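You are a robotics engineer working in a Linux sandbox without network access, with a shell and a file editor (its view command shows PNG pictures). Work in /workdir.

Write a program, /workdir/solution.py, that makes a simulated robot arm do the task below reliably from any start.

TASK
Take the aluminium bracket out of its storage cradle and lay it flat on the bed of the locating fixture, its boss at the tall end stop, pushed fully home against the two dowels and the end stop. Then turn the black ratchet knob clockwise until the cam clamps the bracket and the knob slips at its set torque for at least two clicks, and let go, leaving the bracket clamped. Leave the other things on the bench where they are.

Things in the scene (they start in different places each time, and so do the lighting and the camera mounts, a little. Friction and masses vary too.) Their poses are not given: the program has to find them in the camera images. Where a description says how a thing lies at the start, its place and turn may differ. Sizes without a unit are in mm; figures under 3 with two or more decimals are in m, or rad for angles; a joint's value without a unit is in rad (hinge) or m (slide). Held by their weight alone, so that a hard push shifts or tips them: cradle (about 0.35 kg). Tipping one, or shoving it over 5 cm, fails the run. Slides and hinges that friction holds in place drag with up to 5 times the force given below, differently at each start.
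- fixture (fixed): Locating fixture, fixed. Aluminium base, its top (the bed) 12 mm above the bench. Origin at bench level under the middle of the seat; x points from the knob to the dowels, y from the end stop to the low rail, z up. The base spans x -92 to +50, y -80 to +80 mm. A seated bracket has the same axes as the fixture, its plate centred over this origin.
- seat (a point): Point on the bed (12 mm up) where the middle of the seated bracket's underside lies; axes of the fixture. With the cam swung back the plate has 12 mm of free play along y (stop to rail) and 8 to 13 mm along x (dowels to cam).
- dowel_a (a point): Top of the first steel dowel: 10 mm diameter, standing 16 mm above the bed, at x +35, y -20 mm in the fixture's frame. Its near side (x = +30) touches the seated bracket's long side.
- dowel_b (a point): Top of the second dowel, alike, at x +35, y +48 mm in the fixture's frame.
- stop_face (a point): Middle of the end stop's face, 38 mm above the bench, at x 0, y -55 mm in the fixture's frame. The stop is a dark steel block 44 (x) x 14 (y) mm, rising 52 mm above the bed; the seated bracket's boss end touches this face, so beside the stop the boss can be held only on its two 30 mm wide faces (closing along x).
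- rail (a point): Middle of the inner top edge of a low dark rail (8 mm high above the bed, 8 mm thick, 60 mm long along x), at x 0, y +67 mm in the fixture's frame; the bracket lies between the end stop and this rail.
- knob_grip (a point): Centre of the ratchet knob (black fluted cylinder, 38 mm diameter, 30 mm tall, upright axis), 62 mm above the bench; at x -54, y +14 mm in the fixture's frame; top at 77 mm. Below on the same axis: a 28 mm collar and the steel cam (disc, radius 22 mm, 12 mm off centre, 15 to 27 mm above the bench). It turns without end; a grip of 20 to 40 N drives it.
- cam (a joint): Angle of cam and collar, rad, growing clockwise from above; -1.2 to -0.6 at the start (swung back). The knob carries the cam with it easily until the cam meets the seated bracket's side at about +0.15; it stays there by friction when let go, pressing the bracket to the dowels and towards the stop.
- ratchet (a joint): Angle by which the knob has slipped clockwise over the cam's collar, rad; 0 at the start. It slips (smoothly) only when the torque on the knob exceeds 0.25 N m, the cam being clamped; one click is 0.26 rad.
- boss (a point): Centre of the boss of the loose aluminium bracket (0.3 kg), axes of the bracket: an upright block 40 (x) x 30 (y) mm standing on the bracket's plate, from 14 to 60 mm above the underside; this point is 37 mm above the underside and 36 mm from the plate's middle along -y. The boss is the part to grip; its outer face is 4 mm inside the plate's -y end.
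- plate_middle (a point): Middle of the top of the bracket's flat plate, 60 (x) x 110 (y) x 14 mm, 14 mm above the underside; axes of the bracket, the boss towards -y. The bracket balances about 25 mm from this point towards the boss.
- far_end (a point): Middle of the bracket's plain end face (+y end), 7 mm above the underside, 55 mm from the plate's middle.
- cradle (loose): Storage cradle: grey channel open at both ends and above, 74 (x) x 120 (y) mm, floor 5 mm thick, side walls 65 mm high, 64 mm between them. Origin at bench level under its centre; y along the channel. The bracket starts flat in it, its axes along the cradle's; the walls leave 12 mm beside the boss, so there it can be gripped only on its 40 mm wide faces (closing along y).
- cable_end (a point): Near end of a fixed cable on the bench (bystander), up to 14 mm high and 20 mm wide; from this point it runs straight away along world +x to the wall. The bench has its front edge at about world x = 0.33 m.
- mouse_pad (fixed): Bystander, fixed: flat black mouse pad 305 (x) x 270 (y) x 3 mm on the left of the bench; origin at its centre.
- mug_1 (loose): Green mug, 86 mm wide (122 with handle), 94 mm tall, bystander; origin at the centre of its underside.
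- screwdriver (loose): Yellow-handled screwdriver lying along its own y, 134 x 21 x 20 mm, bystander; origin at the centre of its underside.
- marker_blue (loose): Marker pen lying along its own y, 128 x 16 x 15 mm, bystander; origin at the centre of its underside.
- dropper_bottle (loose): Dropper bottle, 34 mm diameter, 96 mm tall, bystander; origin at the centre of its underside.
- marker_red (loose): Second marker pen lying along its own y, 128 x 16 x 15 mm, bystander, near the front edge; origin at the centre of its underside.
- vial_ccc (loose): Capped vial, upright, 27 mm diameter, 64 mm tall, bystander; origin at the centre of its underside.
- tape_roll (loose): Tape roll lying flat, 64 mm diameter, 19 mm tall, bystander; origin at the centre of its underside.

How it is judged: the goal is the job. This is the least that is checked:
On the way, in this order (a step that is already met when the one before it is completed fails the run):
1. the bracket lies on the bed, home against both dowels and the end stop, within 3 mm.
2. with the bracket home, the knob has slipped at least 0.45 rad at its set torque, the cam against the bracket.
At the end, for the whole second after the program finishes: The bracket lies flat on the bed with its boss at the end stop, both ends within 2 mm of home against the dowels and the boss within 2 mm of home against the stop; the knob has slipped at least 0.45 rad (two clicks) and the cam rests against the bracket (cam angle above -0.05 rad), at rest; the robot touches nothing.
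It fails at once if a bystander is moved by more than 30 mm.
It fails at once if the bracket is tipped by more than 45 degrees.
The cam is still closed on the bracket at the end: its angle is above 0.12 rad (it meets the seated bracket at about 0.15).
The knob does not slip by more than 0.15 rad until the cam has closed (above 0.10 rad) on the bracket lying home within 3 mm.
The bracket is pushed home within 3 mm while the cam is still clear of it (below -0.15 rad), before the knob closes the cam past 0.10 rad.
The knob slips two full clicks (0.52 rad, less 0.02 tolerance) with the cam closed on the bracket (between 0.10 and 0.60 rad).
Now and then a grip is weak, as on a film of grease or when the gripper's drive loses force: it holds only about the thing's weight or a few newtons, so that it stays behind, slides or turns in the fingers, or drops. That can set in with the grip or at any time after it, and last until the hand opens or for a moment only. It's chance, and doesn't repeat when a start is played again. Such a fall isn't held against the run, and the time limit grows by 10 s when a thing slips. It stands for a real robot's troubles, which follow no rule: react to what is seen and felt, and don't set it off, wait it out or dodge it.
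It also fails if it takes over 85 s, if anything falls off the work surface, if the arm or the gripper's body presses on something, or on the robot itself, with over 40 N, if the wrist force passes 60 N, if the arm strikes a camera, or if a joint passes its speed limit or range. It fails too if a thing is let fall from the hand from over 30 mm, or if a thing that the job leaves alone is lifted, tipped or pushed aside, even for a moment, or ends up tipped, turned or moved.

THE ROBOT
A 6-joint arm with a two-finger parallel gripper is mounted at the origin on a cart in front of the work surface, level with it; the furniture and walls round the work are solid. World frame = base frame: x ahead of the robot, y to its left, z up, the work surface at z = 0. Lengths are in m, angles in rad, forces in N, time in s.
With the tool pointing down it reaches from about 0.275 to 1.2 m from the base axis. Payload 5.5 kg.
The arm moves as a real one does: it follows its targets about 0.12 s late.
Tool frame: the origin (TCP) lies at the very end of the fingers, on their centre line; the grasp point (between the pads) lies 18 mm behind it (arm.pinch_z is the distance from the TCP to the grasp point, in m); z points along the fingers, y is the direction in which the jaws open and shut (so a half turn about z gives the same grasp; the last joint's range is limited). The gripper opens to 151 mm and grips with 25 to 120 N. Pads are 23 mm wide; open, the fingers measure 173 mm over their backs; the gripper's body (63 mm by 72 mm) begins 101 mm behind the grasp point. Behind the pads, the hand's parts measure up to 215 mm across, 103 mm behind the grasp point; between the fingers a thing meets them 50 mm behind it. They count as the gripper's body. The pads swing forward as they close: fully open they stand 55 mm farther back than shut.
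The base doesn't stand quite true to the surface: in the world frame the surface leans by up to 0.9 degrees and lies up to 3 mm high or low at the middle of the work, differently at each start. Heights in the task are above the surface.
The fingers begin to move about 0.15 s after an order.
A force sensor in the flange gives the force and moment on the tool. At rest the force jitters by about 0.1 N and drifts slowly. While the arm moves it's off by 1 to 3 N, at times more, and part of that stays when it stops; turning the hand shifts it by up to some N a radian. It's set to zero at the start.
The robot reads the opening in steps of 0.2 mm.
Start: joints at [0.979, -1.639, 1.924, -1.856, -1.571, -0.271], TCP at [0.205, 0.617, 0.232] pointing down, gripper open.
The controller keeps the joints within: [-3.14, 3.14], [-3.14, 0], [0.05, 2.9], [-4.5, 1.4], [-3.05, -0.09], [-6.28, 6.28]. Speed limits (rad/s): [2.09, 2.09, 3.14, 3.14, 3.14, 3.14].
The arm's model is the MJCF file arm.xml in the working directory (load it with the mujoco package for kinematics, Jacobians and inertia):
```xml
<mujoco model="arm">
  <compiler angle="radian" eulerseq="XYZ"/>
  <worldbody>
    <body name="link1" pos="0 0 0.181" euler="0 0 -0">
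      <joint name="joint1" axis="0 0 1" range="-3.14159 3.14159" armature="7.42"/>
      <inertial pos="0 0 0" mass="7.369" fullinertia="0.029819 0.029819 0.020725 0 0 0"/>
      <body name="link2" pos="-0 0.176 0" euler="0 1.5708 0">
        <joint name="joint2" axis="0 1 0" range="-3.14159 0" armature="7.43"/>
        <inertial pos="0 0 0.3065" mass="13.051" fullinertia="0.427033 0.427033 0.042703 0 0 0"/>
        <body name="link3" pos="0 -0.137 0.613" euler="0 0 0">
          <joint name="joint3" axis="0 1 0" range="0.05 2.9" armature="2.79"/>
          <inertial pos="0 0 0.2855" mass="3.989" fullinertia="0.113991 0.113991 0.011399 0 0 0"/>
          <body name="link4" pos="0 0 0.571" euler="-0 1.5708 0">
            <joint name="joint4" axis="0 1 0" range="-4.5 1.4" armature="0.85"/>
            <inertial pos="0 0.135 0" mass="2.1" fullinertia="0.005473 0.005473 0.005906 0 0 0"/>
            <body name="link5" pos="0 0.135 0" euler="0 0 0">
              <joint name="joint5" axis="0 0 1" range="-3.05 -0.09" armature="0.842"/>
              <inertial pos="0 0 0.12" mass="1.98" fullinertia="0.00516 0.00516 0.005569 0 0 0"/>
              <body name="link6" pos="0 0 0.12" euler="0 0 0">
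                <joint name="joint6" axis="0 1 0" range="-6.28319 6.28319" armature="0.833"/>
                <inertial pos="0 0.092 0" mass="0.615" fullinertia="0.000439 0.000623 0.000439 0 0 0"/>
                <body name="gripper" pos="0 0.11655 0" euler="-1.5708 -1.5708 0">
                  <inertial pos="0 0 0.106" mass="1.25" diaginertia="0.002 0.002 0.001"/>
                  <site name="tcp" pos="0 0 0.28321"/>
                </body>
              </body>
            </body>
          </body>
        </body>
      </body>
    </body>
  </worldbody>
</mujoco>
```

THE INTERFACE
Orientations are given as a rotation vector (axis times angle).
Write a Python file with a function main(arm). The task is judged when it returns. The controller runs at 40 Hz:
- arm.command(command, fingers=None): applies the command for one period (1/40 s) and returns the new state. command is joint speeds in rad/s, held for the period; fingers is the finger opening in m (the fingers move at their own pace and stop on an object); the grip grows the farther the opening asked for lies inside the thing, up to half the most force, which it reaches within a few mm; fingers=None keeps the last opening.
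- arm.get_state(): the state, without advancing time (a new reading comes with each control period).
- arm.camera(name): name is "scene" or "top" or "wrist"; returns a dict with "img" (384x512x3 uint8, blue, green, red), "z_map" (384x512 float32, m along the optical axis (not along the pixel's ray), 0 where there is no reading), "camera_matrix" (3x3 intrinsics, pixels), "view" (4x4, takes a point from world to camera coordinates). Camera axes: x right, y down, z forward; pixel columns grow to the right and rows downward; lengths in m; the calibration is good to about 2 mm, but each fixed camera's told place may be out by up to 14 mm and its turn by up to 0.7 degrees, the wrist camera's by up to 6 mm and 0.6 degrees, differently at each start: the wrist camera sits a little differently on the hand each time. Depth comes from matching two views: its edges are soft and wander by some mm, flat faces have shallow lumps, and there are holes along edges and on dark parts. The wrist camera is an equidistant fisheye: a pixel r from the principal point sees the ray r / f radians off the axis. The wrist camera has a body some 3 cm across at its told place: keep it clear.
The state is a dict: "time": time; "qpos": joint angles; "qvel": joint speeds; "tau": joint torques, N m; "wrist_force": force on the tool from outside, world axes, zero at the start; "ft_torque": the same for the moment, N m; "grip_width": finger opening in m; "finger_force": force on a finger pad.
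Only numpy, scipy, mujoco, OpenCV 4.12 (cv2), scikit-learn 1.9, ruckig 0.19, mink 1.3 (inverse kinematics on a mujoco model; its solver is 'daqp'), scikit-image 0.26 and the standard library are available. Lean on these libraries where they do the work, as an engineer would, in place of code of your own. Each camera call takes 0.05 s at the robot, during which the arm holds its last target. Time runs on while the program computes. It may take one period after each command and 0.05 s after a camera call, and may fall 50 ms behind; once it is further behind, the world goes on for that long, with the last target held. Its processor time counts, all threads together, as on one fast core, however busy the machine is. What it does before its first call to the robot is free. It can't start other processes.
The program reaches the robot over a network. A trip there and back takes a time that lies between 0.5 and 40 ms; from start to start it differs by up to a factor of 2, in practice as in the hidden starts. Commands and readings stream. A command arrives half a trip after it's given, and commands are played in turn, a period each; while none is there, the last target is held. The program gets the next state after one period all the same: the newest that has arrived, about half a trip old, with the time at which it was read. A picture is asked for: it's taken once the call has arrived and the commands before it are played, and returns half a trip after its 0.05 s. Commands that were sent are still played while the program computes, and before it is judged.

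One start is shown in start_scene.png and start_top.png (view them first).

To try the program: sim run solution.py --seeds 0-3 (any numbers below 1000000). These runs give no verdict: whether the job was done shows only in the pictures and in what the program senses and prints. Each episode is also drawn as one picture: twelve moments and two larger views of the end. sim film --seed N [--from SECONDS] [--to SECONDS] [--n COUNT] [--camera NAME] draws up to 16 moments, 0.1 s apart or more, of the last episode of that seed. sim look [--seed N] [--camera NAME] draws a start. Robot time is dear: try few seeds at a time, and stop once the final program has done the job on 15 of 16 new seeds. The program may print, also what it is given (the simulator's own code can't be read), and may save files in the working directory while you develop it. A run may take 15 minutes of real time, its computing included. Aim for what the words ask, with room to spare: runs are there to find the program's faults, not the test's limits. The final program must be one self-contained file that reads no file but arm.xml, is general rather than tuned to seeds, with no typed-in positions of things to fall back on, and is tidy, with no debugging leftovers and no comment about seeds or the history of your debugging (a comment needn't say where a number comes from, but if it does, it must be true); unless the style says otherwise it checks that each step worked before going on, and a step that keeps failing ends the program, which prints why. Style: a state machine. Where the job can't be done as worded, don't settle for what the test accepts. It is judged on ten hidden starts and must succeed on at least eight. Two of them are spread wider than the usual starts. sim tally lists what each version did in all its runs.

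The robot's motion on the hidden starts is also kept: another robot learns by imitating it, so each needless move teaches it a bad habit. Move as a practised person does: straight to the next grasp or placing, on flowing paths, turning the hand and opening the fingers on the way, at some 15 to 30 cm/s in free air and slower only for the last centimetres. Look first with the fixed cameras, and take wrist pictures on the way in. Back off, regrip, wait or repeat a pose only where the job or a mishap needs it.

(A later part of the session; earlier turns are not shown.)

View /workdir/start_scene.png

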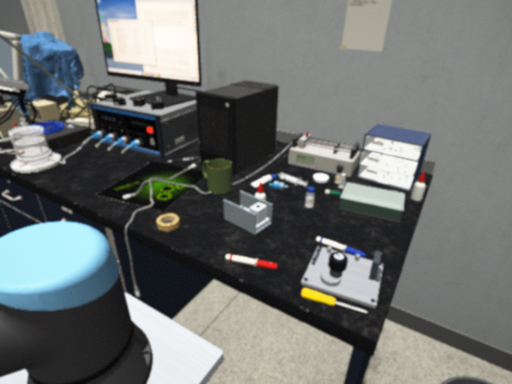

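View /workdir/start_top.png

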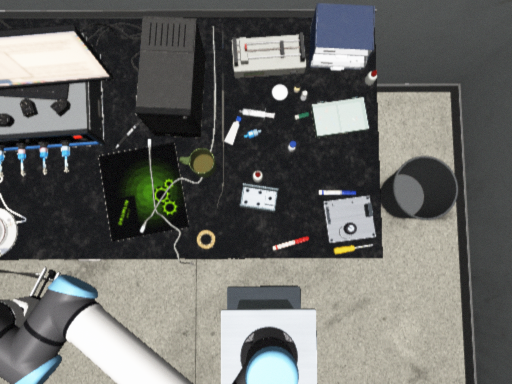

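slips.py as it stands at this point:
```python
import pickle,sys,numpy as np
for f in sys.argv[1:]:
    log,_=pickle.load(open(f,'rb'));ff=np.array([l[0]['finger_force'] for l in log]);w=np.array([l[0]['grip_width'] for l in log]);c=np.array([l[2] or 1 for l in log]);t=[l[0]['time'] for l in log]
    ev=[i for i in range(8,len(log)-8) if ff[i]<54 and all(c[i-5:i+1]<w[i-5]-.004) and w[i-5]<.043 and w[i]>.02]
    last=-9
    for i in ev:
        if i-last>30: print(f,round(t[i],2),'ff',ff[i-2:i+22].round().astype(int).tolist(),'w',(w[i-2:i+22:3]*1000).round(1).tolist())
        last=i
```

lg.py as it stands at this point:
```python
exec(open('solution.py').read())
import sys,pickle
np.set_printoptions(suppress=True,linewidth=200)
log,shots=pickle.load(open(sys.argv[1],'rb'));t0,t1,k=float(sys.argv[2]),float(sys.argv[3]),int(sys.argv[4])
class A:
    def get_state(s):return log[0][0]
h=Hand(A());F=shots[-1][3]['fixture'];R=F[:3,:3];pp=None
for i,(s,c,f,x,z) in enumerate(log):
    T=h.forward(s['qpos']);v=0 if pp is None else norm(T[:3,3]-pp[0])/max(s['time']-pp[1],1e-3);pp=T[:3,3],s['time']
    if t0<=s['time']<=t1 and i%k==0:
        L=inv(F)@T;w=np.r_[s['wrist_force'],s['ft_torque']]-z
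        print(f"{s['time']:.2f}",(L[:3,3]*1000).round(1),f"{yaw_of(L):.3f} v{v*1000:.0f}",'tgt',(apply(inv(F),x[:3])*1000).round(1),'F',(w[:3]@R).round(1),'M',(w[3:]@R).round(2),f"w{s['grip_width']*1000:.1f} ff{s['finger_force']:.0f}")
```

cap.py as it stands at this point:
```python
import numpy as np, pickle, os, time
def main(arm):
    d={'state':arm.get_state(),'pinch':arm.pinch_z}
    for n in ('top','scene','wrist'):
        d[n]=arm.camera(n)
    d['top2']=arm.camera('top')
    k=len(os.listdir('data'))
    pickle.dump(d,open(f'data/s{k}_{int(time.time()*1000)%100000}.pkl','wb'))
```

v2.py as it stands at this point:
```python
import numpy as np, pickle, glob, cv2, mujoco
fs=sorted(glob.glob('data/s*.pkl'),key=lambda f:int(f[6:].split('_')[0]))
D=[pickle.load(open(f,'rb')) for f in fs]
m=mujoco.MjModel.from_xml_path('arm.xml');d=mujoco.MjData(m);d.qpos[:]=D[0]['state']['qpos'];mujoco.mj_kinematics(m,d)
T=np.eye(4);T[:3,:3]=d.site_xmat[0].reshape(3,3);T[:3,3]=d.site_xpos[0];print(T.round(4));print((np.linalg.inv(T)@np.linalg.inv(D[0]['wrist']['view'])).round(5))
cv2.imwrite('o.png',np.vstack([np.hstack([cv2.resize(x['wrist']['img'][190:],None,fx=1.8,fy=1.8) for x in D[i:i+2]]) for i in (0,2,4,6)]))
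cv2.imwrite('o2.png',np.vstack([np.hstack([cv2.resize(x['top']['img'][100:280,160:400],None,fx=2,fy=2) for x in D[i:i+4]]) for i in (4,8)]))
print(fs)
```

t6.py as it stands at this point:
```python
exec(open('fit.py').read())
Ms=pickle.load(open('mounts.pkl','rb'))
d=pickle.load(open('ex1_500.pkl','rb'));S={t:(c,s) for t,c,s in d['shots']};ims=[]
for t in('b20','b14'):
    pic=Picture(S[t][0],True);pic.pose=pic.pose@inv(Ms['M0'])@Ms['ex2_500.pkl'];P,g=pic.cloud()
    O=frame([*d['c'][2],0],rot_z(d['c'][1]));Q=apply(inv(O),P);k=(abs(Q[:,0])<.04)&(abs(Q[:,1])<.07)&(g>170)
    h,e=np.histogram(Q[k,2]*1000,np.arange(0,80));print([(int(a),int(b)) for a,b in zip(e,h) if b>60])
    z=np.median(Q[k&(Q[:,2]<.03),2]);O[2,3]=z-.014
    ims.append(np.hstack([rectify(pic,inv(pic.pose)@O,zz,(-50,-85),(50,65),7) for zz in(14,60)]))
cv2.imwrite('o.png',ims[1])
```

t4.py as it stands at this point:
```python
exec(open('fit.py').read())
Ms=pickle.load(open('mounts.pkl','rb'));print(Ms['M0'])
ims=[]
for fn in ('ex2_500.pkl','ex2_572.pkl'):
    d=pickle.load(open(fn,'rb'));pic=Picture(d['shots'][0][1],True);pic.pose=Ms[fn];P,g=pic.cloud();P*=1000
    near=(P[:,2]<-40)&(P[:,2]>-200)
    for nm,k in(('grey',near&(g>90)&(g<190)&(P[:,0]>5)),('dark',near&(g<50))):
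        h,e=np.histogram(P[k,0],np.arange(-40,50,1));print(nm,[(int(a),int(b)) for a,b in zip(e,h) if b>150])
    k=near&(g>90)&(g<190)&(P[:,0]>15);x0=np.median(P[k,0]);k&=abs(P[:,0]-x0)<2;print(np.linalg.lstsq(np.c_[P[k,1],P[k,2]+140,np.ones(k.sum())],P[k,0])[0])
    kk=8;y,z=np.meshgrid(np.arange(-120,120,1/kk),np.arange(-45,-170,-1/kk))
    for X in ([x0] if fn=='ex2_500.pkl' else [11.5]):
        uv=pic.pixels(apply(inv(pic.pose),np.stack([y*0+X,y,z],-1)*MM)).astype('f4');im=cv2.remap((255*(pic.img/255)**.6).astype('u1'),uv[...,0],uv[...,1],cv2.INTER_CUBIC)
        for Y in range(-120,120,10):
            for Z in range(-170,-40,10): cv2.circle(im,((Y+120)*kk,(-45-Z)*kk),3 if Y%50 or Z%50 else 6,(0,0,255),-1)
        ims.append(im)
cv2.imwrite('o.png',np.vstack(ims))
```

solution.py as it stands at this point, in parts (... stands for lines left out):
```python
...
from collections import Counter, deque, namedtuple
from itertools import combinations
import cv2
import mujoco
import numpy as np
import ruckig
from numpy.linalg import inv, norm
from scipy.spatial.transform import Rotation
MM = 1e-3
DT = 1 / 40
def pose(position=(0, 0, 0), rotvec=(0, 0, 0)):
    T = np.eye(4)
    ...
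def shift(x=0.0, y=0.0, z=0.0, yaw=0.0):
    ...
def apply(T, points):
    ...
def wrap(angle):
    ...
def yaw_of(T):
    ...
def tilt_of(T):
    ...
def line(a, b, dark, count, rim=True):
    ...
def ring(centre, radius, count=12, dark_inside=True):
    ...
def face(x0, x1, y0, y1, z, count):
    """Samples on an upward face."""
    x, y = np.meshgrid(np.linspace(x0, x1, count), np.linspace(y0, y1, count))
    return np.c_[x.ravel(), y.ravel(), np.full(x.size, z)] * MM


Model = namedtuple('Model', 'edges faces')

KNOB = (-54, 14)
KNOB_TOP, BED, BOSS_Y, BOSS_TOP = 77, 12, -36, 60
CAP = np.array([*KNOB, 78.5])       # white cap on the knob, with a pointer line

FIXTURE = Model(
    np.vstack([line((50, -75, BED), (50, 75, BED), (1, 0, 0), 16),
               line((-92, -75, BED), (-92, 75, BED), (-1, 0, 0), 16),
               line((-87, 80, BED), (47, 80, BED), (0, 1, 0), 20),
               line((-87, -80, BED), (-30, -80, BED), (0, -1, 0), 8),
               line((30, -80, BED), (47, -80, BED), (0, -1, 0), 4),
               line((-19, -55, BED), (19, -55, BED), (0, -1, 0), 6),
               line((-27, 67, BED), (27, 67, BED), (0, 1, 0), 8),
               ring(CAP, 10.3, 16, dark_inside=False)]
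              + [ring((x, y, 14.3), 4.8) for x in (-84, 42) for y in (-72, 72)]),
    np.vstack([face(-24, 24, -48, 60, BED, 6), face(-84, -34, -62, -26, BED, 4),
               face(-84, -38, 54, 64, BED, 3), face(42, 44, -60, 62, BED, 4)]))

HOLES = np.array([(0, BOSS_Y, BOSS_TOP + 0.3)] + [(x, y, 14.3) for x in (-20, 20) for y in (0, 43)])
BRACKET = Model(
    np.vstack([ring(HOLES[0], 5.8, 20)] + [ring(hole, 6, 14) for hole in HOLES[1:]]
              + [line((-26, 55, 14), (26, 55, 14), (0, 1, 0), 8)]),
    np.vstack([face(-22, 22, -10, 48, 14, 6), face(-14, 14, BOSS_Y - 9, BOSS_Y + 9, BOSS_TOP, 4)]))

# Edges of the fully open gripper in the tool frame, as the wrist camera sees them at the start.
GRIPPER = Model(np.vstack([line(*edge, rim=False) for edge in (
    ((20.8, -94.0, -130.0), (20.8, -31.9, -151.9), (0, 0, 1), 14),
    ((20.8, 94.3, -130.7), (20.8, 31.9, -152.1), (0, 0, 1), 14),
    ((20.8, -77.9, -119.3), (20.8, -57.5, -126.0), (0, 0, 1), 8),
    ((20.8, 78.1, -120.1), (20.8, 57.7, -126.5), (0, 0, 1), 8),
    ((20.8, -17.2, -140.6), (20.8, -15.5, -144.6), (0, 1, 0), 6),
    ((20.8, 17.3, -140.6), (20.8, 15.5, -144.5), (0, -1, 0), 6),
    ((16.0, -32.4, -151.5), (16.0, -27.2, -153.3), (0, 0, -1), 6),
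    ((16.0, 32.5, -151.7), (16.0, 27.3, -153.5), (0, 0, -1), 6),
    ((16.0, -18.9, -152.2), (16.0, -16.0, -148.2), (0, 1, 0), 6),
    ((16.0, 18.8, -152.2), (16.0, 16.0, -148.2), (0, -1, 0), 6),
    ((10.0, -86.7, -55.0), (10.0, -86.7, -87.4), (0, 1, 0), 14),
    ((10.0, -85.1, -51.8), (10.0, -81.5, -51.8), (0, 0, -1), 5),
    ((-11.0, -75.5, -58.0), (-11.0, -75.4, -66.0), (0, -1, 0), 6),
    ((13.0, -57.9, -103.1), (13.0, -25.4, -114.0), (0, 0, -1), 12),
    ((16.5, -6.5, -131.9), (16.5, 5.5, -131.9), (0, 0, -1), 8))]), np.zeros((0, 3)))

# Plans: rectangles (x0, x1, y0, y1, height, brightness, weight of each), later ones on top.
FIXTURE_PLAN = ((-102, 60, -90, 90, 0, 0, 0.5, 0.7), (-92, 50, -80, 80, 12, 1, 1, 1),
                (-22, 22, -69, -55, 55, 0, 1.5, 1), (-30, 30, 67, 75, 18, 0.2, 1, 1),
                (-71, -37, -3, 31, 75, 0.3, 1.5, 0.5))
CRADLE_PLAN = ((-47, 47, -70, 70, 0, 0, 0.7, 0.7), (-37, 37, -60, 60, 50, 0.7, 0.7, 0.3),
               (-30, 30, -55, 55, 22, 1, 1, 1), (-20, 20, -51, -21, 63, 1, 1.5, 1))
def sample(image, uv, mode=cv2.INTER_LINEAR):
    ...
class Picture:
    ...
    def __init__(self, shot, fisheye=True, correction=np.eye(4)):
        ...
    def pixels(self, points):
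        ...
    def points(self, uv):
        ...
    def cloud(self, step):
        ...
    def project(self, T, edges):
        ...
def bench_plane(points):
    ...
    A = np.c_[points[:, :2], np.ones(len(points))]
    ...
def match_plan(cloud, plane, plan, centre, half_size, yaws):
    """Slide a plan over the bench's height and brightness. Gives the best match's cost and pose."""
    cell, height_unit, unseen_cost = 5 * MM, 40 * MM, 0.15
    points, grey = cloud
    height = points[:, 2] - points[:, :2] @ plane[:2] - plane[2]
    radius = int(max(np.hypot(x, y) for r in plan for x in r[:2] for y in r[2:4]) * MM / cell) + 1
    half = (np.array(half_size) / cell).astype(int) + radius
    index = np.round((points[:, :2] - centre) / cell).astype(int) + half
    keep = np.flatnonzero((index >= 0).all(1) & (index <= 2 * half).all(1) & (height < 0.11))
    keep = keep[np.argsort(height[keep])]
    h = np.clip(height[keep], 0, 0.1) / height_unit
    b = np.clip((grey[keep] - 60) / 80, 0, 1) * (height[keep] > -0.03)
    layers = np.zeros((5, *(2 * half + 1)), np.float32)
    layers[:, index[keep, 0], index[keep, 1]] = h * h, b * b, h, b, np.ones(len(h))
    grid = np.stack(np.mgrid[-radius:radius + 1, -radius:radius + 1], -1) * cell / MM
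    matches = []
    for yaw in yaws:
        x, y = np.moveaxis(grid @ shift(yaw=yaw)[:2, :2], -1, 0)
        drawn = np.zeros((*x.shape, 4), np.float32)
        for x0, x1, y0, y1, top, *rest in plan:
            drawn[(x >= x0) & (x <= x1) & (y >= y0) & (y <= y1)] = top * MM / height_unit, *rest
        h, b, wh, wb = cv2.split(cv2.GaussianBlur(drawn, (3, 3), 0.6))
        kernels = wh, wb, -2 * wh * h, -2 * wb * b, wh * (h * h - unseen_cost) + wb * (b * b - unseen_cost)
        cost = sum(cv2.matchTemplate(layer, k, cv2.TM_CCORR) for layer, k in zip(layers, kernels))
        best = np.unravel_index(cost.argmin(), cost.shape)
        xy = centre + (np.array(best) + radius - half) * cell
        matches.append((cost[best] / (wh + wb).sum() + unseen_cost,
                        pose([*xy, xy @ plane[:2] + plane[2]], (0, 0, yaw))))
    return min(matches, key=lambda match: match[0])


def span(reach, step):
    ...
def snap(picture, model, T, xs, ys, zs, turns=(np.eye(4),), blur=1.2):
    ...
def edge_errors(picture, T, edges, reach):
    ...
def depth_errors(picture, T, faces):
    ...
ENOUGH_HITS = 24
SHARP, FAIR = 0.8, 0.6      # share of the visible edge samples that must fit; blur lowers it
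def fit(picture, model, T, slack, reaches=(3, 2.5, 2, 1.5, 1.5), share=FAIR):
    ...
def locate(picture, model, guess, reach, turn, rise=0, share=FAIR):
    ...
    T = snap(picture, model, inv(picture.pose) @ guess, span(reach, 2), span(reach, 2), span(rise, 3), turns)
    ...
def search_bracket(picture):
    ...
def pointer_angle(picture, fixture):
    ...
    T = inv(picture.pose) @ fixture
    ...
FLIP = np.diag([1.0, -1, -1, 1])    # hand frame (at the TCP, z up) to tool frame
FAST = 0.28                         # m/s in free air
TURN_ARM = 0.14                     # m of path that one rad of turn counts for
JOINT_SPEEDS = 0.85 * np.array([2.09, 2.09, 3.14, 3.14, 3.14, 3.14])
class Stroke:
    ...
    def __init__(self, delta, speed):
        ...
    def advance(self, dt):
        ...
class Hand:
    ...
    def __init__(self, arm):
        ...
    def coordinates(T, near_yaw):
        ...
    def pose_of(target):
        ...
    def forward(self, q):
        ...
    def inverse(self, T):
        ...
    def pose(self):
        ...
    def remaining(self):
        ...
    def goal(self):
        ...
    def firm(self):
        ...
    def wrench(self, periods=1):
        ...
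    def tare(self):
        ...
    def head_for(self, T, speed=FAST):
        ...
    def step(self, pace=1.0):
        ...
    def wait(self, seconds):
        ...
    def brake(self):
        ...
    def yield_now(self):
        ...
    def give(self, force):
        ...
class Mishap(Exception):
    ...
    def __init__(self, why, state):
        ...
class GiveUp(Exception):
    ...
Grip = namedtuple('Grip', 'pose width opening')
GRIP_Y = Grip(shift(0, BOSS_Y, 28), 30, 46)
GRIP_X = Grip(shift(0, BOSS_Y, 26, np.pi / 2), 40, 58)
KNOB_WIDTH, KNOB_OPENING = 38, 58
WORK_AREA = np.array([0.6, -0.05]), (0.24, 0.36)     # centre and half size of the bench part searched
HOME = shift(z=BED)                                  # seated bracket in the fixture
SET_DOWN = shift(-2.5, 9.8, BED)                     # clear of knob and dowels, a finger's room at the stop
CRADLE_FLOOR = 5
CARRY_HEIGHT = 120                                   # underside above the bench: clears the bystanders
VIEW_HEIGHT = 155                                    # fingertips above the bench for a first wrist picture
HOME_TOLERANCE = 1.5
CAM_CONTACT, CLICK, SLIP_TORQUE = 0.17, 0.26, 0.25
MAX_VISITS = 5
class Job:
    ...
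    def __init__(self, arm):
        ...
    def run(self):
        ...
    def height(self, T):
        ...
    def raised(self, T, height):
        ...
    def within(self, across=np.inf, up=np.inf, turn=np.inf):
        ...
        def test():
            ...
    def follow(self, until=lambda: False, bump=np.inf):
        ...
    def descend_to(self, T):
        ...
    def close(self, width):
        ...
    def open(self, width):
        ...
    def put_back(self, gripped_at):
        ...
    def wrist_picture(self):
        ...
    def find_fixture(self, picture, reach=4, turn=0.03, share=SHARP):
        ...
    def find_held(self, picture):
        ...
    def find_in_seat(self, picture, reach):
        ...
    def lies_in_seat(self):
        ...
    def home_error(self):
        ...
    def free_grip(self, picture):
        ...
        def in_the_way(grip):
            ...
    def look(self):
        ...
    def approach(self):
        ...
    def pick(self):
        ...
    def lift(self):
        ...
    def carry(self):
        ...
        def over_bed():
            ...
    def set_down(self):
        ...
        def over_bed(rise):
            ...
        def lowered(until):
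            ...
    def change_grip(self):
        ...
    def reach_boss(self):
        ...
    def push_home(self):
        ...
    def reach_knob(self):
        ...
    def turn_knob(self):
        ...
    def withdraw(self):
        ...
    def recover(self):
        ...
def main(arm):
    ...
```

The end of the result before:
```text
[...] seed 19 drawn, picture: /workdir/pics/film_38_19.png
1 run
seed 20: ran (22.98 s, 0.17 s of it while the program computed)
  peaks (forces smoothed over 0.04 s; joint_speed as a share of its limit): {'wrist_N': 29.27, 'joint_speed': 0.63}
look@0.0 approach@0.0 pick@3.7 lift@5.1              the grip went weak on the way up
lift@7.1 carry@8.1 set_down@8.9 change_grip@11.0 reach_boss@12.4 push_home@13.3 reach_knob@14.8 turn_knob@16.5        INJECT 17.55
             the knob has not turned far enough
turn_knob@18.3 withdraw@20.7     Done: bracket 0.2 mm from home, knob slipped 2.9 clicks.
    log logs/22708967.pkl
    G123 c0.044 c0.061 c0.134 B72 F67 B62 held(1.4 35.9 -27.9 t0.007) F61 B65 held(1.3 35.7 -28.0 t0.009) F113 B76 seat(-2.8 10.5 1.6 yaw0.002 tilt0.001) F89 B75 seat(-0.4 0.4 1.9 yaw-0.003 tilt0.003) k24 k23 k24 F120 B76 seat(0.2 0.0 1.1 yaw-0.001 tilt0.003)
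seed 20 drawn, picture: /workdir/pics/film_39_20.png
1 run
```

```bash
cd /workdir; python slips.py logs/22708967.pkl; python lg.py logs/22708967.pkl 5.6 7.2 2; sim run cap.py --seeds 100-123 | grep -c ran; cat > t10.py <<'E'
exec(open('solution.py').read())
import pickle,glob
ims=[]
for f in sorted(glob.glob('data/s*.pkl'),key=lambda f:int(f[6:].split('_')[0])):
    d=pickle.load(open(f,'rb'));pic=Picture(d['top'],False);cl=pic.cloud(1);pl=bench_plane(cl[0]);o=[];im=d['top']['img'].copy()
    for plan in(FIXTURE_PLAN,CRADLE_PLAN):
        r=sorted([match_plan(cl,pl,plan,*WORK_AREA,[a]) for a in np.arange(36)*np.pi/18],key=lambda m:m[0]);b=r[0]
        alt=[x for x in r if abs(wrap(yaw_of(x[1])-yaw_of(b[1])))>.6 or norm(x[1][:2,3]-b[1][:2,3])>.04][0]
        o.append(f'{b[0]:.3f} alt {alt[0]:.3f} (d{norm(alt[1][:2,3]-b[1][:2,3]):.2f} y{np.degrees(wrap(yaw_of(alt[1])-yaw_of(b[1]))):.0f}) yaw {np.degrees(yaw_of(b[1])):.0f} {b[1][:2,3].round(2)}')
        u=pic.pixels(apply(inv(pic.pose)@b[1],np.array([[0,0,.02],[0,-.06,.02]]))).astype(int);cv2.line(im,tuple(u[0].tolist()),tuple(u[1].tolist()),(0,0,255),1)
    p=Picture(d['wrist']);M0=pickle.load(open('mounts.pkl','rb'))['M0'];T=snap(p,GRIPPER,inv(M0),*[span(9,1.5)]*3,blur=3);T,h=fit(p,GRIPPER,T,[.01]*6,reaches=(8,6,4,3,2,2,1.5,1.5))
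    print(f[5:8],o,h,((inv(M0)@inv(T))[:3,3]*1000).round(1));ims.append(cv2.resize(im[100:280,180:400],None,fx=1.45,fy=1.45))
ims=ims[12:];cv2.imwrite('o.png',np.vstack([np.hstack(ims[i:i+6]) for i in range(0,len(ims)-5,6)]))
E
python t10.py
```

View /workdir/o.png

```text
logs/22708967.pkl 5.38 ff [0, 25, 44, 59, 60, 60, 60, 60, 60, 60, 59, 33, 26, 24, 23, 65, 65, 65, 65, 65, 65, 65, 65, 65] w [30.6, 28.3, 28.1, 28.1, 29.1, 27.7, 27.7, 27.7]
logs/22708967.pkl 7.41 ff [0, 25, 44, 59, 60, 60, 60, 60, 60, 60, 60, 60, 60, 60, 60, 60, 60, 60, 60, 60, 60, 60, 60, 60] w [30.6, 28.3, 28.1, 28.1, 28.1, 28.1, 28.1, 28.1]
5.63 [  10.8 -231.1   33.9] 0.273 v13 tgt [  10.9 -231.3   39.8] F [ 0.5  0.3 -1.7] M [-0.18 -0.1   0.02] w29.1 ff26
5.68 [  10.7 -231.    35.4] 0.273 v37 tgt [  11.  -231.3   44.5] F [ 0.1 -0.1 -2.2] M [-0.18 -0.07  0.01] w29.3 ff23
5.73 [  10.6 -230.9   38.1] 0.273 v60 tgt [  11.  -231.4   48.8] F [-0.6  0.1 -4.5] M [0.05 0.05 0.  ] w27.7 ff65
5.78 [  10.6 -230.9   41.8] 0.273 v76 tgt [  11.  -231.4   51.9] F [-0.9  0.1 -3.1] M [-0.02  0.02 -0.02] w27.7 ff65
5.83 [  10.7 -231.1   45.6] 0.273 v77 tgt [  11.  -231.4   53.4] F [-0.3 -0.4 -3.9] M [-0.01 -0.   -0.01] w27.7 ff65
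5.88 [  10.8 -231.2   49. ] 0.273 v62 tgt [  11.  -231.4   53.3] F [-0.  -0.1 -2.8] M [-0.03 -0.    0.01] w27.7 ff65
5.93 [  11.  -231.4   51.2] 0.273 v38 tgt [  11.  -231.4   52.5] F [ 0.8  0.  -2.7] M [-0.04 -0.02  0.01] w27.7 ff65
5.98 [  11.  -231.4   52.2] 0.273 v13 tgt [  11.  -231.4   50.9] F [ 0.1  0.1 -2.6] M [-0.03 -0.02  0.01] w27.7 ff65
6.03 [  11.  -231.4   52.1] 0.273 v7 tgt [  11.  -231.4   48.9] F [-0.2 -0.2 -3.3] M [-0.01 -0.02 -0.  ] w27.7 ff65
6.08 [  10.9 -231.3   51.1] 0.273 v23 tgt [  11.  -231.4   46.9] F [ 0.3  0.5 -3.1] M [-0.02 -0.02  0.02] w27.7 ff65
6.13 [  10.9 -231.3   49.6] 0.273 v32 tgt [  11.  -231.3   44.9] F [ 0.6  0.1 -2.8] M [-0.06 -0.02  0.02] w27.7 ff65
6.18 [  10.8 -231.2   47.8] 0.273 v37 tgt [  11.  -231.3   43. ] F [ 0.9 -0.1 -2.7] M [-0.03 -0.03  0.02] w27.7 ff65
6.23 [  10.8 -231.2   45.9] 0.273 v39 tgt [  10.9 -231.3   41. ] F [ 0.7  0.3 -1.7] M [-0.06 -0.01  0.01] w27.7 ff65
6.28 [  10.8 -231.1   43.9] 0.273 v39 tgt [  10.9 -231.2   39. ] F [-0.3  1.2 -1.7] M [-0.08 -0.01 -0.01] w27.7 ff65
6.33 [  10.7 -231.1   42. ] 0.273 v39 tgt [  10.9 -231.2   37. ] F [-0.7 -0.5 -2.5] M [-0.05  0.   -0.01] w27.7 ff65
6.38 [  10.7 -231.    40. ] 0.273 v40 tgt [  10.9 -231.2   35. ] F [-0.3  0.5 -2.8] M [-0.03 -0.02 -0.  ] w27.7 ff65
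6.43 [  10.7 -231.    38. ] 0.273 v40 tgt [  10.9 -231.2   33.7] F [ 0.1 -0.1 -2.7] M [-0.05 -0.04  0.01] w27.7 ff65
6.48 [  10.7 -231.    36.1] 0.273 v36 tgt [  10.9 -231.2   33.2] F [-0.6  0.6  2.8] M [0.2  0.3  0.01] w27.7 ff67
6.53 [  11.6 -231.8   35.7] 0.273 v29 tgt [  11.1 -231.4   37.1] F [-2.4  3.3 30.2] M [1.53 1.38 0.06] w27.7 ff70
6.58 [  12.1 -232.2   35.9] 0.273 v10 tgt [  11.  -231.3   35.8] F [ 1.  -0.7 12.6] M [ 0.44 -0.22  0.05] w27.7 ff68
6.63 [  11.6 -231.8   36. ] 0.273 v16 tgt [  11.  -231.3   35.8] F [ 0.2 -0.6  2.3] M [-0.11 -0.09  0.01] w27.7 ff66
6.68 [  11.4 -231.6   36.1] 0.273 v2 tgt [  11.  -231.3   35.8] F [ 0.9 -0.9  2. ] M [-0.23 -0.19  0.01] w27.7 ff66
6.73 [  11.3 -231.6   36. ] 0.273 v2 tgt [  11.  -231.3   35.8] F [ 0.6 -1.1 -2. ] M [-0.24 -0.09  0.02] w28.5 ff48
6.78 [  11.1 -231.3   35.8] 0.273 v6 tgt [  11.  -231.3   35.8] F [0.3 0.2 0.4] M [0.02 0.02 0.01] w35.4 ff0
6.83 [  11.  -231.3   35.8] 0.273 v2 tgt [  11.  -231.3   35.8] F [-0.3  0.4  0.1] M [ 0.1   0.07 -0.01] w43.4 ff0
6.88 [  11.  -231.3   35.8] 0.273 v1 tgt [  11.  -231.3   35.4] F [-0.1  0.5 -0.4] M [ 0.1   0.06 -0.01] w45.8 ff0
6.93 [  11.  -231.3   35.7] 0.273 v2 tgt [  11.  -231.2   34.5] F [-0.3  0.3 -0.3] M [ 0.08  0.06 -0.  ] w46.0 ff0
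6.98 [  11.  -231.3   35.4] 0.273 v7 tgt [  10.9 -231.2   33.6] F [-0.6  0.3  0.2] M [ 0.08  0.06 -0.  ] w46.0 ff0
7.03 [  11.  -231.3   34.9] 0.273 v13 tgt [  10.9 -231.2   33.2] F [-0.8  0.   0.4] M [0.09 0.05 0.  ] w46.0 ff0
7.08 [  11.  -231.2   34.2] 0.273 v13 tgt [  10.9 -231.2   33.2] F [-0.8 -0.1 -0.5] M [0.08 0.08 0.02] w46.0 ff0
7.13 [  10.9 -231.2   33.7] 0.273 v10 tgt [  10.9 -231.2   33.2] F [-0.2 -0.4 -0.2] M [ 0.    0.   -0.01] w46.0 ff0
7.18 [  10.9 -231.1   33.4] 0.273 v5 tgt [  10.9 -231.2   33.2] F [-0.  -0.2 -0.4] M [-0.01  0.01 -0.01] w46.0 ff0
24
s0_ ['0.057 alt 0.147 (d0.04 y40) yaw -20 [ 0.57 -0.28]', '0.070 alt 0.150 (d0.37 y70) yaw 30 [0.62 0.  ]'] 125 [-1.4 -3.7  1.7]
s1_ ['0.058 alt 0.151 (d0.04 y40) yaw 20 [0.5  0.02]', '0.074 alt 0.145 (d0.28 y110) yaw -20 [ 0.6  -0.14]'] 125 [ 5.  -2.5  0.9]
s2_ ['0.058 alt 0.160 (d0.04 y40) yaw -10 [ 0.57 -0.27]', '0.078 alt 0.148 (d0.31 y-30) yaw -50 [0.6  0.04]'] 125 [ 0.8 -4.2 -1.2]
s3_ ['0.057 alt 0.143 (d0.03 y40) yaw 0 [ 0.57 -0.05]', '0.106 alt 0.150 (d0.65 y-160) yaw -40 [ 0.52 -0.27]'] 122 [ 0.2 -0.8  2.9]
s4_ ['0.039 alt 0.151 (d0.37 y-90) yaw -10 [0.63 0.  ]', '0.067 alt 0.150 (d0.64 y-100) yaw 20 [ 0.48 -0.23]'] 122 [ 3.2 -0.5  1.5]
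s5_ ['0.060 alt 0.141 (d0.03 y40) yaw -20 [ 0.51 -0.24]', '0.088 alt 0.150 (d0.46 y-80) yaw -20 [ 0.6  -0.09]'] 113 [ 1.1  1.9 -3.7]
s6_ ['0.045 alt 0.153 (d0.04 y40) yaw -10 [ 0.62 -0.08]', '0.104 alt 0.150 (d0.66 y-20) yaw -60 [ 0.58 -0.3 ]'] 115 [-0.8  4.  -0.9]
s7_ ['0.058 alt 0.138 (d0.04 y40) yaw 0 [ 0.55 -0.28]', '0.075 alt 0.150 (d0.45 y-110) yaw 10 [0.46 0.05]'] 123 [-1.  -1.3  4.6]
s8_ ['0.060 alt 0.154 (d0.62 y-90) yaw -10 [ 0.6  -0.26]', '0.052 alt 0.149 (d0.29 y-120) yaw 30 [ 0.57 -0.02]'] 125 [ 4.3 -3.  -3.2]
s9_ ['0.052 alt 0.157 (d0.62 y-170) yaw 10 [ 0.58 -0.25]', '0.078 alt 0.150 (d0.44 y-180) yaw -20 [ 0.56 -0.05]'] 124 [ 3.6 -2.1  1.4]
s10 ['0.056 alt 0.144 (d0.04 y40) yaw -20 [ 0.48 -0.2 ]', '0.060 alt 0.150 (d0.48 y70) yaw -50 [0.47 0.  ]'] 125 [ 0.7 -4.  -2.4]
s11 ['0.035 alt 0.152 (d0.04 y-40) yaw 10 [0.61 0.  ]', '0.073 alt 0.150 (d0.65 y170) yaw 10 [ 0.62 -0.3 ]'] 121 [-1.1 -2.   2.4]
s12 ['0.049 alt 0.145 (d0.03 y40) yaw 10 [ 0.49 -0.04]', '0.090 alt 0.145 (d0.29 y70) yaw 10 [ 0.6  -0.21]'] 123 [-1.6 -2.8 -0.6]
s13 ['0.052 alt 0.141 (d0.04 y40) yaw 0 [ 0.57 -0.02]', '0.089 alt 0.150 (d0.60 y160) yaw -20 [ 0.52 -0.2 ]'] 125 [ 1.4 -2.9  1.7]
s14 ['0.059 alt 0.138 (d0.03 y40) yaw -20 [ 0.6  -0.29]', '0.060 alt 0.150 (d0.42 y-80) yaw 30 [0.5  0.04]'] 125 [ 1.9 -4.2  0.5]
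s15 ['0.046 alt 0.149 (d0.04 y40) yaw -10 [ 0.58 -0.12]', '0.068 alt 0.151 (d0.23 y170) yaw 0 [0.61 0.07]'] 114 [ 2.9  3.1 -3.8]
s16 ['0.055 alt 0.157 (d0.04 y40) yaw 0 [ 0.52 -0.26]', '0.068 alt 0.143 (d0.51 y-100) yaw 0 [ 0.48 -0.03]'] 122 [-3.8 -0.4  1.5]
s17 ['0.048 alt 0.150 (d0.64 y-80) yaw -10 [ 0.52 -0.24]', '0.068 alt 0.150 (d0.51 y-90) yaw -10 [ 0.45 -0.05]'] 125 [ 3.6 -3.6  1.5]
s18 ['0.047 alt 0.145 (d0.04 y40) yaw 0 [ 0.48 -0.08]', '0.126 alt 0.150 (d0.65 y70) yaw -30 [ 0.63 -0.31]'] 123 [-0.5 -0.8  2.7]
s19 ['0.044 alt 0.150 (d0.57 y170) yaw 10 [ 0.57 -0.2 ]', '0.069 alt 0.150 (d0.43 y130) yaw 10 [ 0.56 -0.02]'] 120 [-0.8 -1.4 -1.7]
s20 ['0.062 alt 0.152 (d0.65 y-100) yaw 0 [ 0.52 -0.28]', '0.073 alt 0.150 (d0.42 y30) yaw 40 [ 0.66 -0.06]'] 125 [ 1.5 -4.  -3.4]
s21 ['0.042 alt 0.148 (d0.04 y40) yaw 0 [0.52 0.  ]', '0.073 alt 0.150 (d0.65 y60) yaw 30 [ 0.48 -0.26]'] 91 [ 1.1 -4.7  2.8]
s22 ['0.058 alt 0.150 (d0.58 y-170) yaw -10 [ 0.47 -0.14]', '0.069 alt 0.150 (d0.51 y150) yaw 20 [ 0.64 -0.18]'] 119 [-4.  -0.1  1.6]
s23 ['0.052 alt 0.143 (d0.04 y40) yaw 10 [ 0.62 -0.19]', '0.066 alt 0.150 (d0.37 y-40) yaw 50 [0.62 0.  ]'] 124 [ 0.6 -3.3  0.9]
s24 ['0.059 alt 0.142 (d0.04 y40) yaw -20 [ 0.53 -0.18]', '0.068 alt 0.146 (d0.45 y110) yaw -20 [0.55 0.03]'] 122 [-1.9 -0.8  1.8]
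s25 ['0.045 alt 0.150 (d0.40 y-100) yaw 10 [0.59 0.  ]', '0.086 alt 0.150 (d0.66 y60) yaw 0 [ 0.56 -0.3 ]'] 123 [ 1.1 -2.6 -3.1]
s26 ['0.064 alt 0.157 (d0.04 y40) yaw 0 [ 0.6  -0.29]', '0.064 alt 0.147 (d0.47 y130) yaw -30 [0.49 0.  ]'] 114 [1.9 4.2 2.1]
s27 ['0.046 alt 0.150 (d0.44 y-100) yaw 10 [ 0.57 -0.04]', '0.070 alt 0.150 (d0.61 y-110) yaw 10 [ 0.51 -0.22]'] 114 [ 0.7  2.1 -4.7]
s28 ['0.071 alt 0.151 (d0.66 y-80) yaw -10 [ 0.51 -0.27]', '0.074 alt 0.150 (d0.50 y120) yaw -20 [0.43 0.  ]'] 114 [ 1.6  2.5 -4. ]
s29 ['0.054 alt 0.144 (d0.04 y40) yaw 20 [ 0.6  -0.22]', '0.065 alt 0.142 (d0.50 y-80) yaw -10 [ 0.48 -0.06]'] 115 [3.9 3.4 0.8]
s30 ['0.036 alt 0.146 (d0.03 y-40) yaw -10 [0.48 0.04]', '0.068 alt 0.150 (d0.57 y140) yaw 50 [ 0.57 -0.2 ]'] 116 [ 3.   1.3 -1.4]
s31 ['0.053 alt 0.153 (d0.55 y-90) yaw -10 [ 0.62 -0.2 ]', '0.069 alt 0.145 (d0.47 y-60) yaw -20 [0.51 0.05]'] 117 [-0.2 -5.6  1.4]
s32 ['0.055 alt 0.154 (d0.59 y170) yaw 10 [ 0.55 -0.2 ]', '0.061 alt 0.145 (d0.51 y-60) yaw -20 [0.45 0.02]'] 116 [ 3.5 -0.8 -0.8]
s33 ['0.046 alt 0.145 (d0.04 y40) yaw 0 [ 0.57 -0.16]', '0.066 alt 0.150 (d0.47 y110) yaw -10 [0.43 0.02]'] 115 [-2.4  2.   3.4]
s34 ['0.053 alt 0.150 (d0.64 y-90) yaw -10 [ 0.53 -0.26]', '0.090 alt 0.150 (d0.44 y-160) yaw -30 [ 0.62 -0.08]'] 122 [-0.7 -2.  -3.4]
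s35 ['0.043 alt 0.138 (d0.04 y40) yaw -10 [ 0.52 -0.07]', '0.079 alt 0.146 (d0.13 y-70) yaw -20 [ 0.46 -0.28]'] 107 [ 2.3 -2.   2.7]
```

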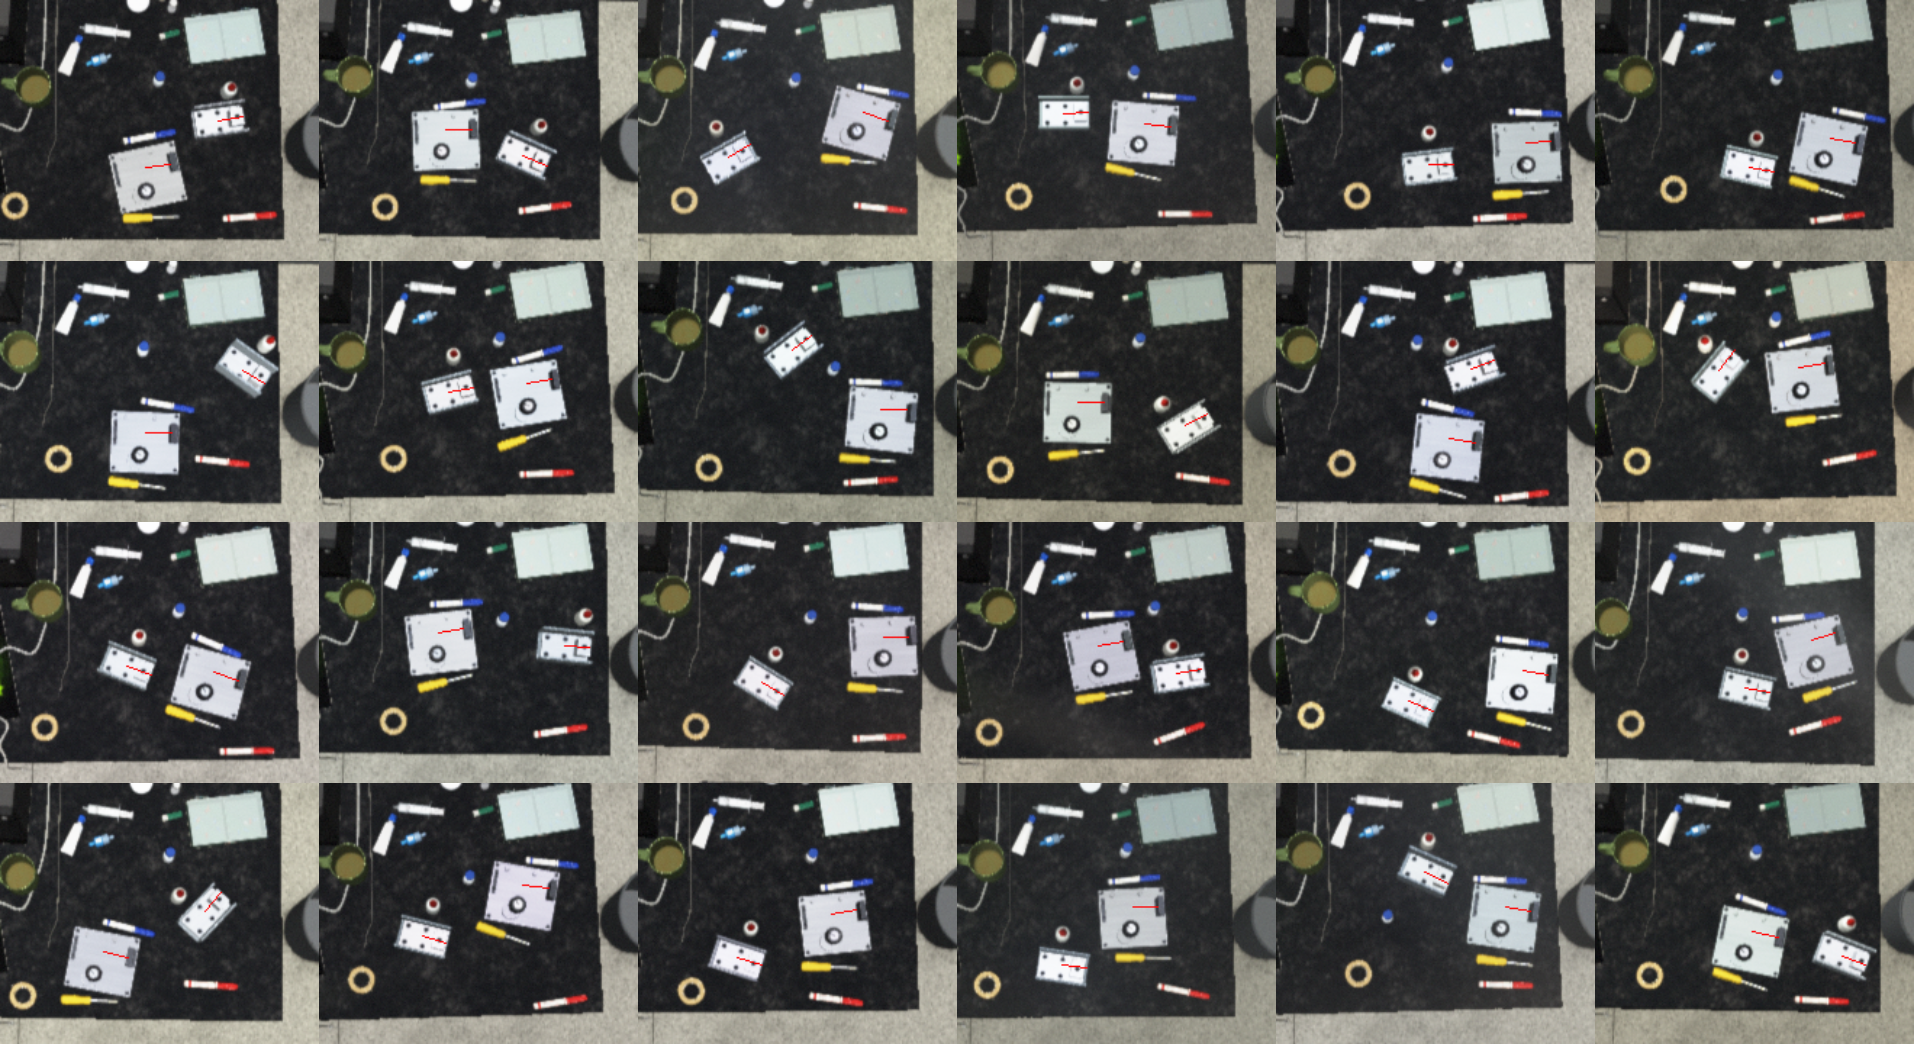

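```bash
cd /workdir; cat > t11.py <<'E'
src=open('solution.py').read()
import pickle,glob
fs=sorted(glob.glob('data/s*.pkl'),key=lambda f:int(f[6:].split('_')[0]))
exec(src);C=[]
for f in fs:
    d=pickle.load(open(f,'rb'));cl=Picture(d['top'],False).cloud(1);pl=bench_plane(cl[0]);C.append((cl,pl,match_plan(cl,pl,CRADLE_PLAN,*WORK_AREA,np.arange(36)*np.pi/18)[1]))
P0=CRADLE_PLAN
P1=((-50,50,-73,73,0,0,.7,.7),(-41,41,-64,64,25,.5,.1,.1),(-37,37,-58,58,45,.7,.6,.2),(-25,25,-53,53,26,.9,1,.8),(-18,18,-49,-23,62,.9,2,1))
P2=((-52,52,-75,75,0,0,1,1),(-43,43,-66,66,25,.5,.05,.05),(-36,36,-58,58,42,.6,.5,.2),(-22,22,-53,53,27,.9,1,.8),(-17,17,-48,-24,62,.9,3,1))
for un in(.15,.25):
  exec(src.replace('40 * MM, 0.15',f'40 * MM, {un}'))
  for nm,plan in(('P0',P0),('P1',P1),('P2',P2)):
    o=[]
    for cl,pl,T in C:
        r=sorted([match_plan(cl,pl,plan,*WORK_AREA,[a]) for a in np.arange(36)*np.pi/18],key=lambda m:m[0])
        good=[abs(wrap(yaw_of(x[1])-yaw_of(T)))<.8 and norm(x[1][:2,3]-T[:2,3])<.04 for x in r]
        o.append((r[good.index(True)][0],r[good.index(False)][0]))
    o=np.array(o);print(un,nm,'worst',o[:,0].max().round(3),'med',np.median(o[:,0]).round(3),'min alt',o[:,1].min().round(3),'worst ratios',np.sort(o[:,0]/o[:,1])[-3:].round(2))
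d=pickle.load(open(fs[21],'rb'));p=Picture(d['wrist']);M0=pickle.load(open('mounts.pkl','rb'))['M0'];T=snap(p,GRIPPER,inv(M0),*[span(9,1.5)]*3,blur=3);T,h=fit(p,GRIPPER,T,[.01]*6,reaches=(8,6,4,3,2,2,1.5,1.5))
_,_,e,v,fo=edge_errors(p,T,GRIPPER.edges,2);im=cv2.resize(d['wrist']['img'],None,fx=3,fy=3)
for u,a,b in zip(p.pixels(apply(T,GRIPPER.edges[:,:3])),fo,e): cv2.circle(im,tuple((u*3+1).astype(int).tolist()),2,(0,255,0) if a and abs(b)<.8 else (0,0,255) if a else (255,0,0),-1)
cv2.imwrite('o.png',im[600:])
E
OMP_NUM_THREADS=1 python t11.py
```

View /workdir/o.png

```text
0.15 P0 worst 0.126 med 0.07 min alt 0.142 worst ratios [0.69 0.71 0.84]
0.15 P1 worst 0.097 med 0.059 min alt 0.127 worst ratios [0.56 0.6  0.67]
0.15 P2 worst 0.093 med 0.057 min alt 0.134 worst ratios [0.51 0.51 0.62]
0.25 P0 worst 0.131 med 0.075 min alt 0.15 worst ratios [0.66 0.68 0.8 ]
0.25 P1 worst 0.103 med 0.063 min alt 0.131 worst ratios [0.58 0.61 0.68]
0.25 P2 worst 0.1 med 0.06 min alt 0.144 worst ratios [0.52 0.53 0.62]
```

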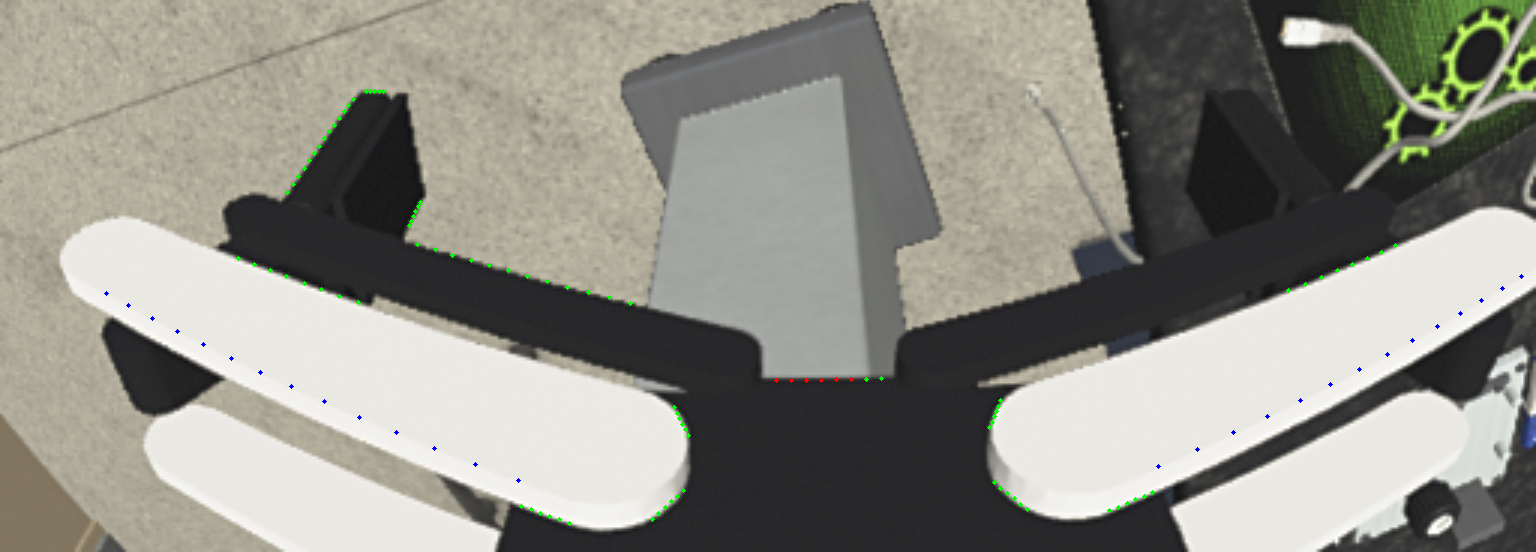

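```bash
cd /workdir; cat > t12.py <<'E'
src=open('solution.py').read();exec(src)
import pickle,glob,re
from scipy.optimize import least_squares
np.set_printoptions(suppress=True,linewidth=160)
segs=eval(src[src.index('for edge in (')+12:src.index(']), np.zeros((0, 3)))\n\n# Plans')])
Ms=pickle.load(open('mounts.pkl','rb'));M0=Ms['M0']
shots=[pickle.load(open(f,'rb'))['shots'][0][1] for f in('ex2_500.pkl','ex2_572.pkl')]+[pickle.load(open(f,'rb'))['wrist'] for f in glob.glob('data/s*.pkl')]
obs=[]
for s in shots:
    p=Picture(s);T=snap(p,GRIPPER,inv(M0),*[span(9,1.5)]*3,blur=3);T,h=fit(p,GRIPPER,T,[.01]*6,reaches=(8,6,4,3,2,2,1.5,1.5))
    _,uv,n,_=p.project(T,GRIPPER.edges);_,_,e,v,f=edge_errors(p,T,GRIPPER.edges,3);obs.append((p,T,uv+n*e[:,None],n,f))
c=M0[:3,3]*1000
def ends(x):
    o=[]
    for (a,b,d,n),(s,u,v) in zip(segs,x.reshape(-1,3)):
        a,b=np.array(a),np.array(b);nr=np.cross((b-a)/norm(b-a),[1,0,0]);k=1+s/(a[0]-c[0]);o.append((c+(a+u*nr-c)*k,c+(b+v*nr-c)*k,d,n))
    return o
N=len(segs)*3
def res(x):
    P=np.vstack([np.linspace(a,b,n) for a,b,d,n in ends(x[:N])])*MM;r=[x[:N:3]/6]
    for i,(p,T,uv,n,f) in enumerate(obs):
        d=x[N+6*i:N+6*i+6];U=T@pose(d[:3]*MM,d[3:]/100);r.append((((p.pixels(apply(U,P))-uv)*n).sum(1))[f]/.3)
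        if i<2: E=Ms[('ex2_500.pkl','ex2_572.pkl')[i]]@U;r+=[E[:3,3]/.0001,Rotation.from_matrix(E[:3,:3]).as_rotvec()/.0005]
    return np.concatenate(r)
x0=np.zeros(N+6*len(obs));o=least_squares(res,x0,loss='soft_l1',max_nfev=25);print(np.std(res(x0)),np.std(o.fun),o.x[:N].reshape(-1,3).round(2).T,np.abs(o.x[N:].reshape(-1,6)).max(0))
txt=',\n'.join(f'    ({tuple(a.round(1).tolist())}, {tuple(b.round(1).tolist())}, {d}, {n})' for a,b,d,n in ends(o.x[:N]));print(txt);open('segs.txt','w').write(txt)
E
OMP_NUM_THREADS=1 python t12.py
```

```text
1.1317093658800914 0.7382892874631128 [[  0.54   0.32  -0.25  -0.27   0.05   0.03   0.38   0.61   1.08   0.69   2.63   1.49   2.74  -0.21 -11.22]
 [ -0.02   0.04   0.05   0.01  -0.02  -0.02  -0.    -0.03   0.01  -0.03  -0.1   -0.15  -0.09  -0.06   0.42]
 [ -0.04  -0.03  -0.01  -0.04   0.01  -0.     0.01  -0.03  -0.06   0.05  -0.03   0.02  -0.02   0.05   0.45]] [0.18295966 0.29313023 0.21509553 0.18169017 0.17832974 0.24018977]
    ((21.3, -93.4, -130.6), (21.3, -31.7, -152.4), (0, 0, 1), 14),
    ((21.1, 93.9, -131.0), (21.1, 31.7, -152.4), (0, 0, 1), 14),
    ((20.6, -78.1, -119.0), (20.6, -57.7, -125.7), (0, 0, 1), 8),
    ((20.5, 78.4, -119.7), (20.5, 57.9, -126.2), (0, 0, 1), 8),
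    ((20.8, -17.2, -140.6), (20.8, -15.5, -144.7), (0, 1, 0), 6),
    ((20.8, 17.3, -140.6), (20.8, 15.5, -144.5), (0, -1, 0), 6),
    ((16.4, -32.3, -151.8), (16.4, -27.1, -153.6), (0, 0, -1), 6),
    ((16.6, 32.2, -152.3), (16.6, 27.1, -154.0), (0, 0, -1), 6),
    ((17.1, -18.7, -153.1), (17.1, -15.9, -149.1), (0, 1, 0), 6),
    ((16.7, 18.6, -152.8), (16.7, 15.8, -148.8), (0, -1, 0), 6),
    ((12.6, -84.2, -60.0), (12.6, -84.3, -91.5), (0, 1, 0), 14),
    ((11.5, -83.8, -54.5), (11.5, -80.3, -54.7), (0, 0, -1), 5),
    ((-8.3, -73.7, -62.1), (-8.3, -73.7, -69.9), (0, -1, 0), 6),
    ((12.8, -58.0, -102.7), (12.8, -25.5, -113.8), (0, 0, -1), 12),
    ((5.3, -6.4, -119.8), (5.3, 7.3, -119.9), (0, 0, -1), 8)
```

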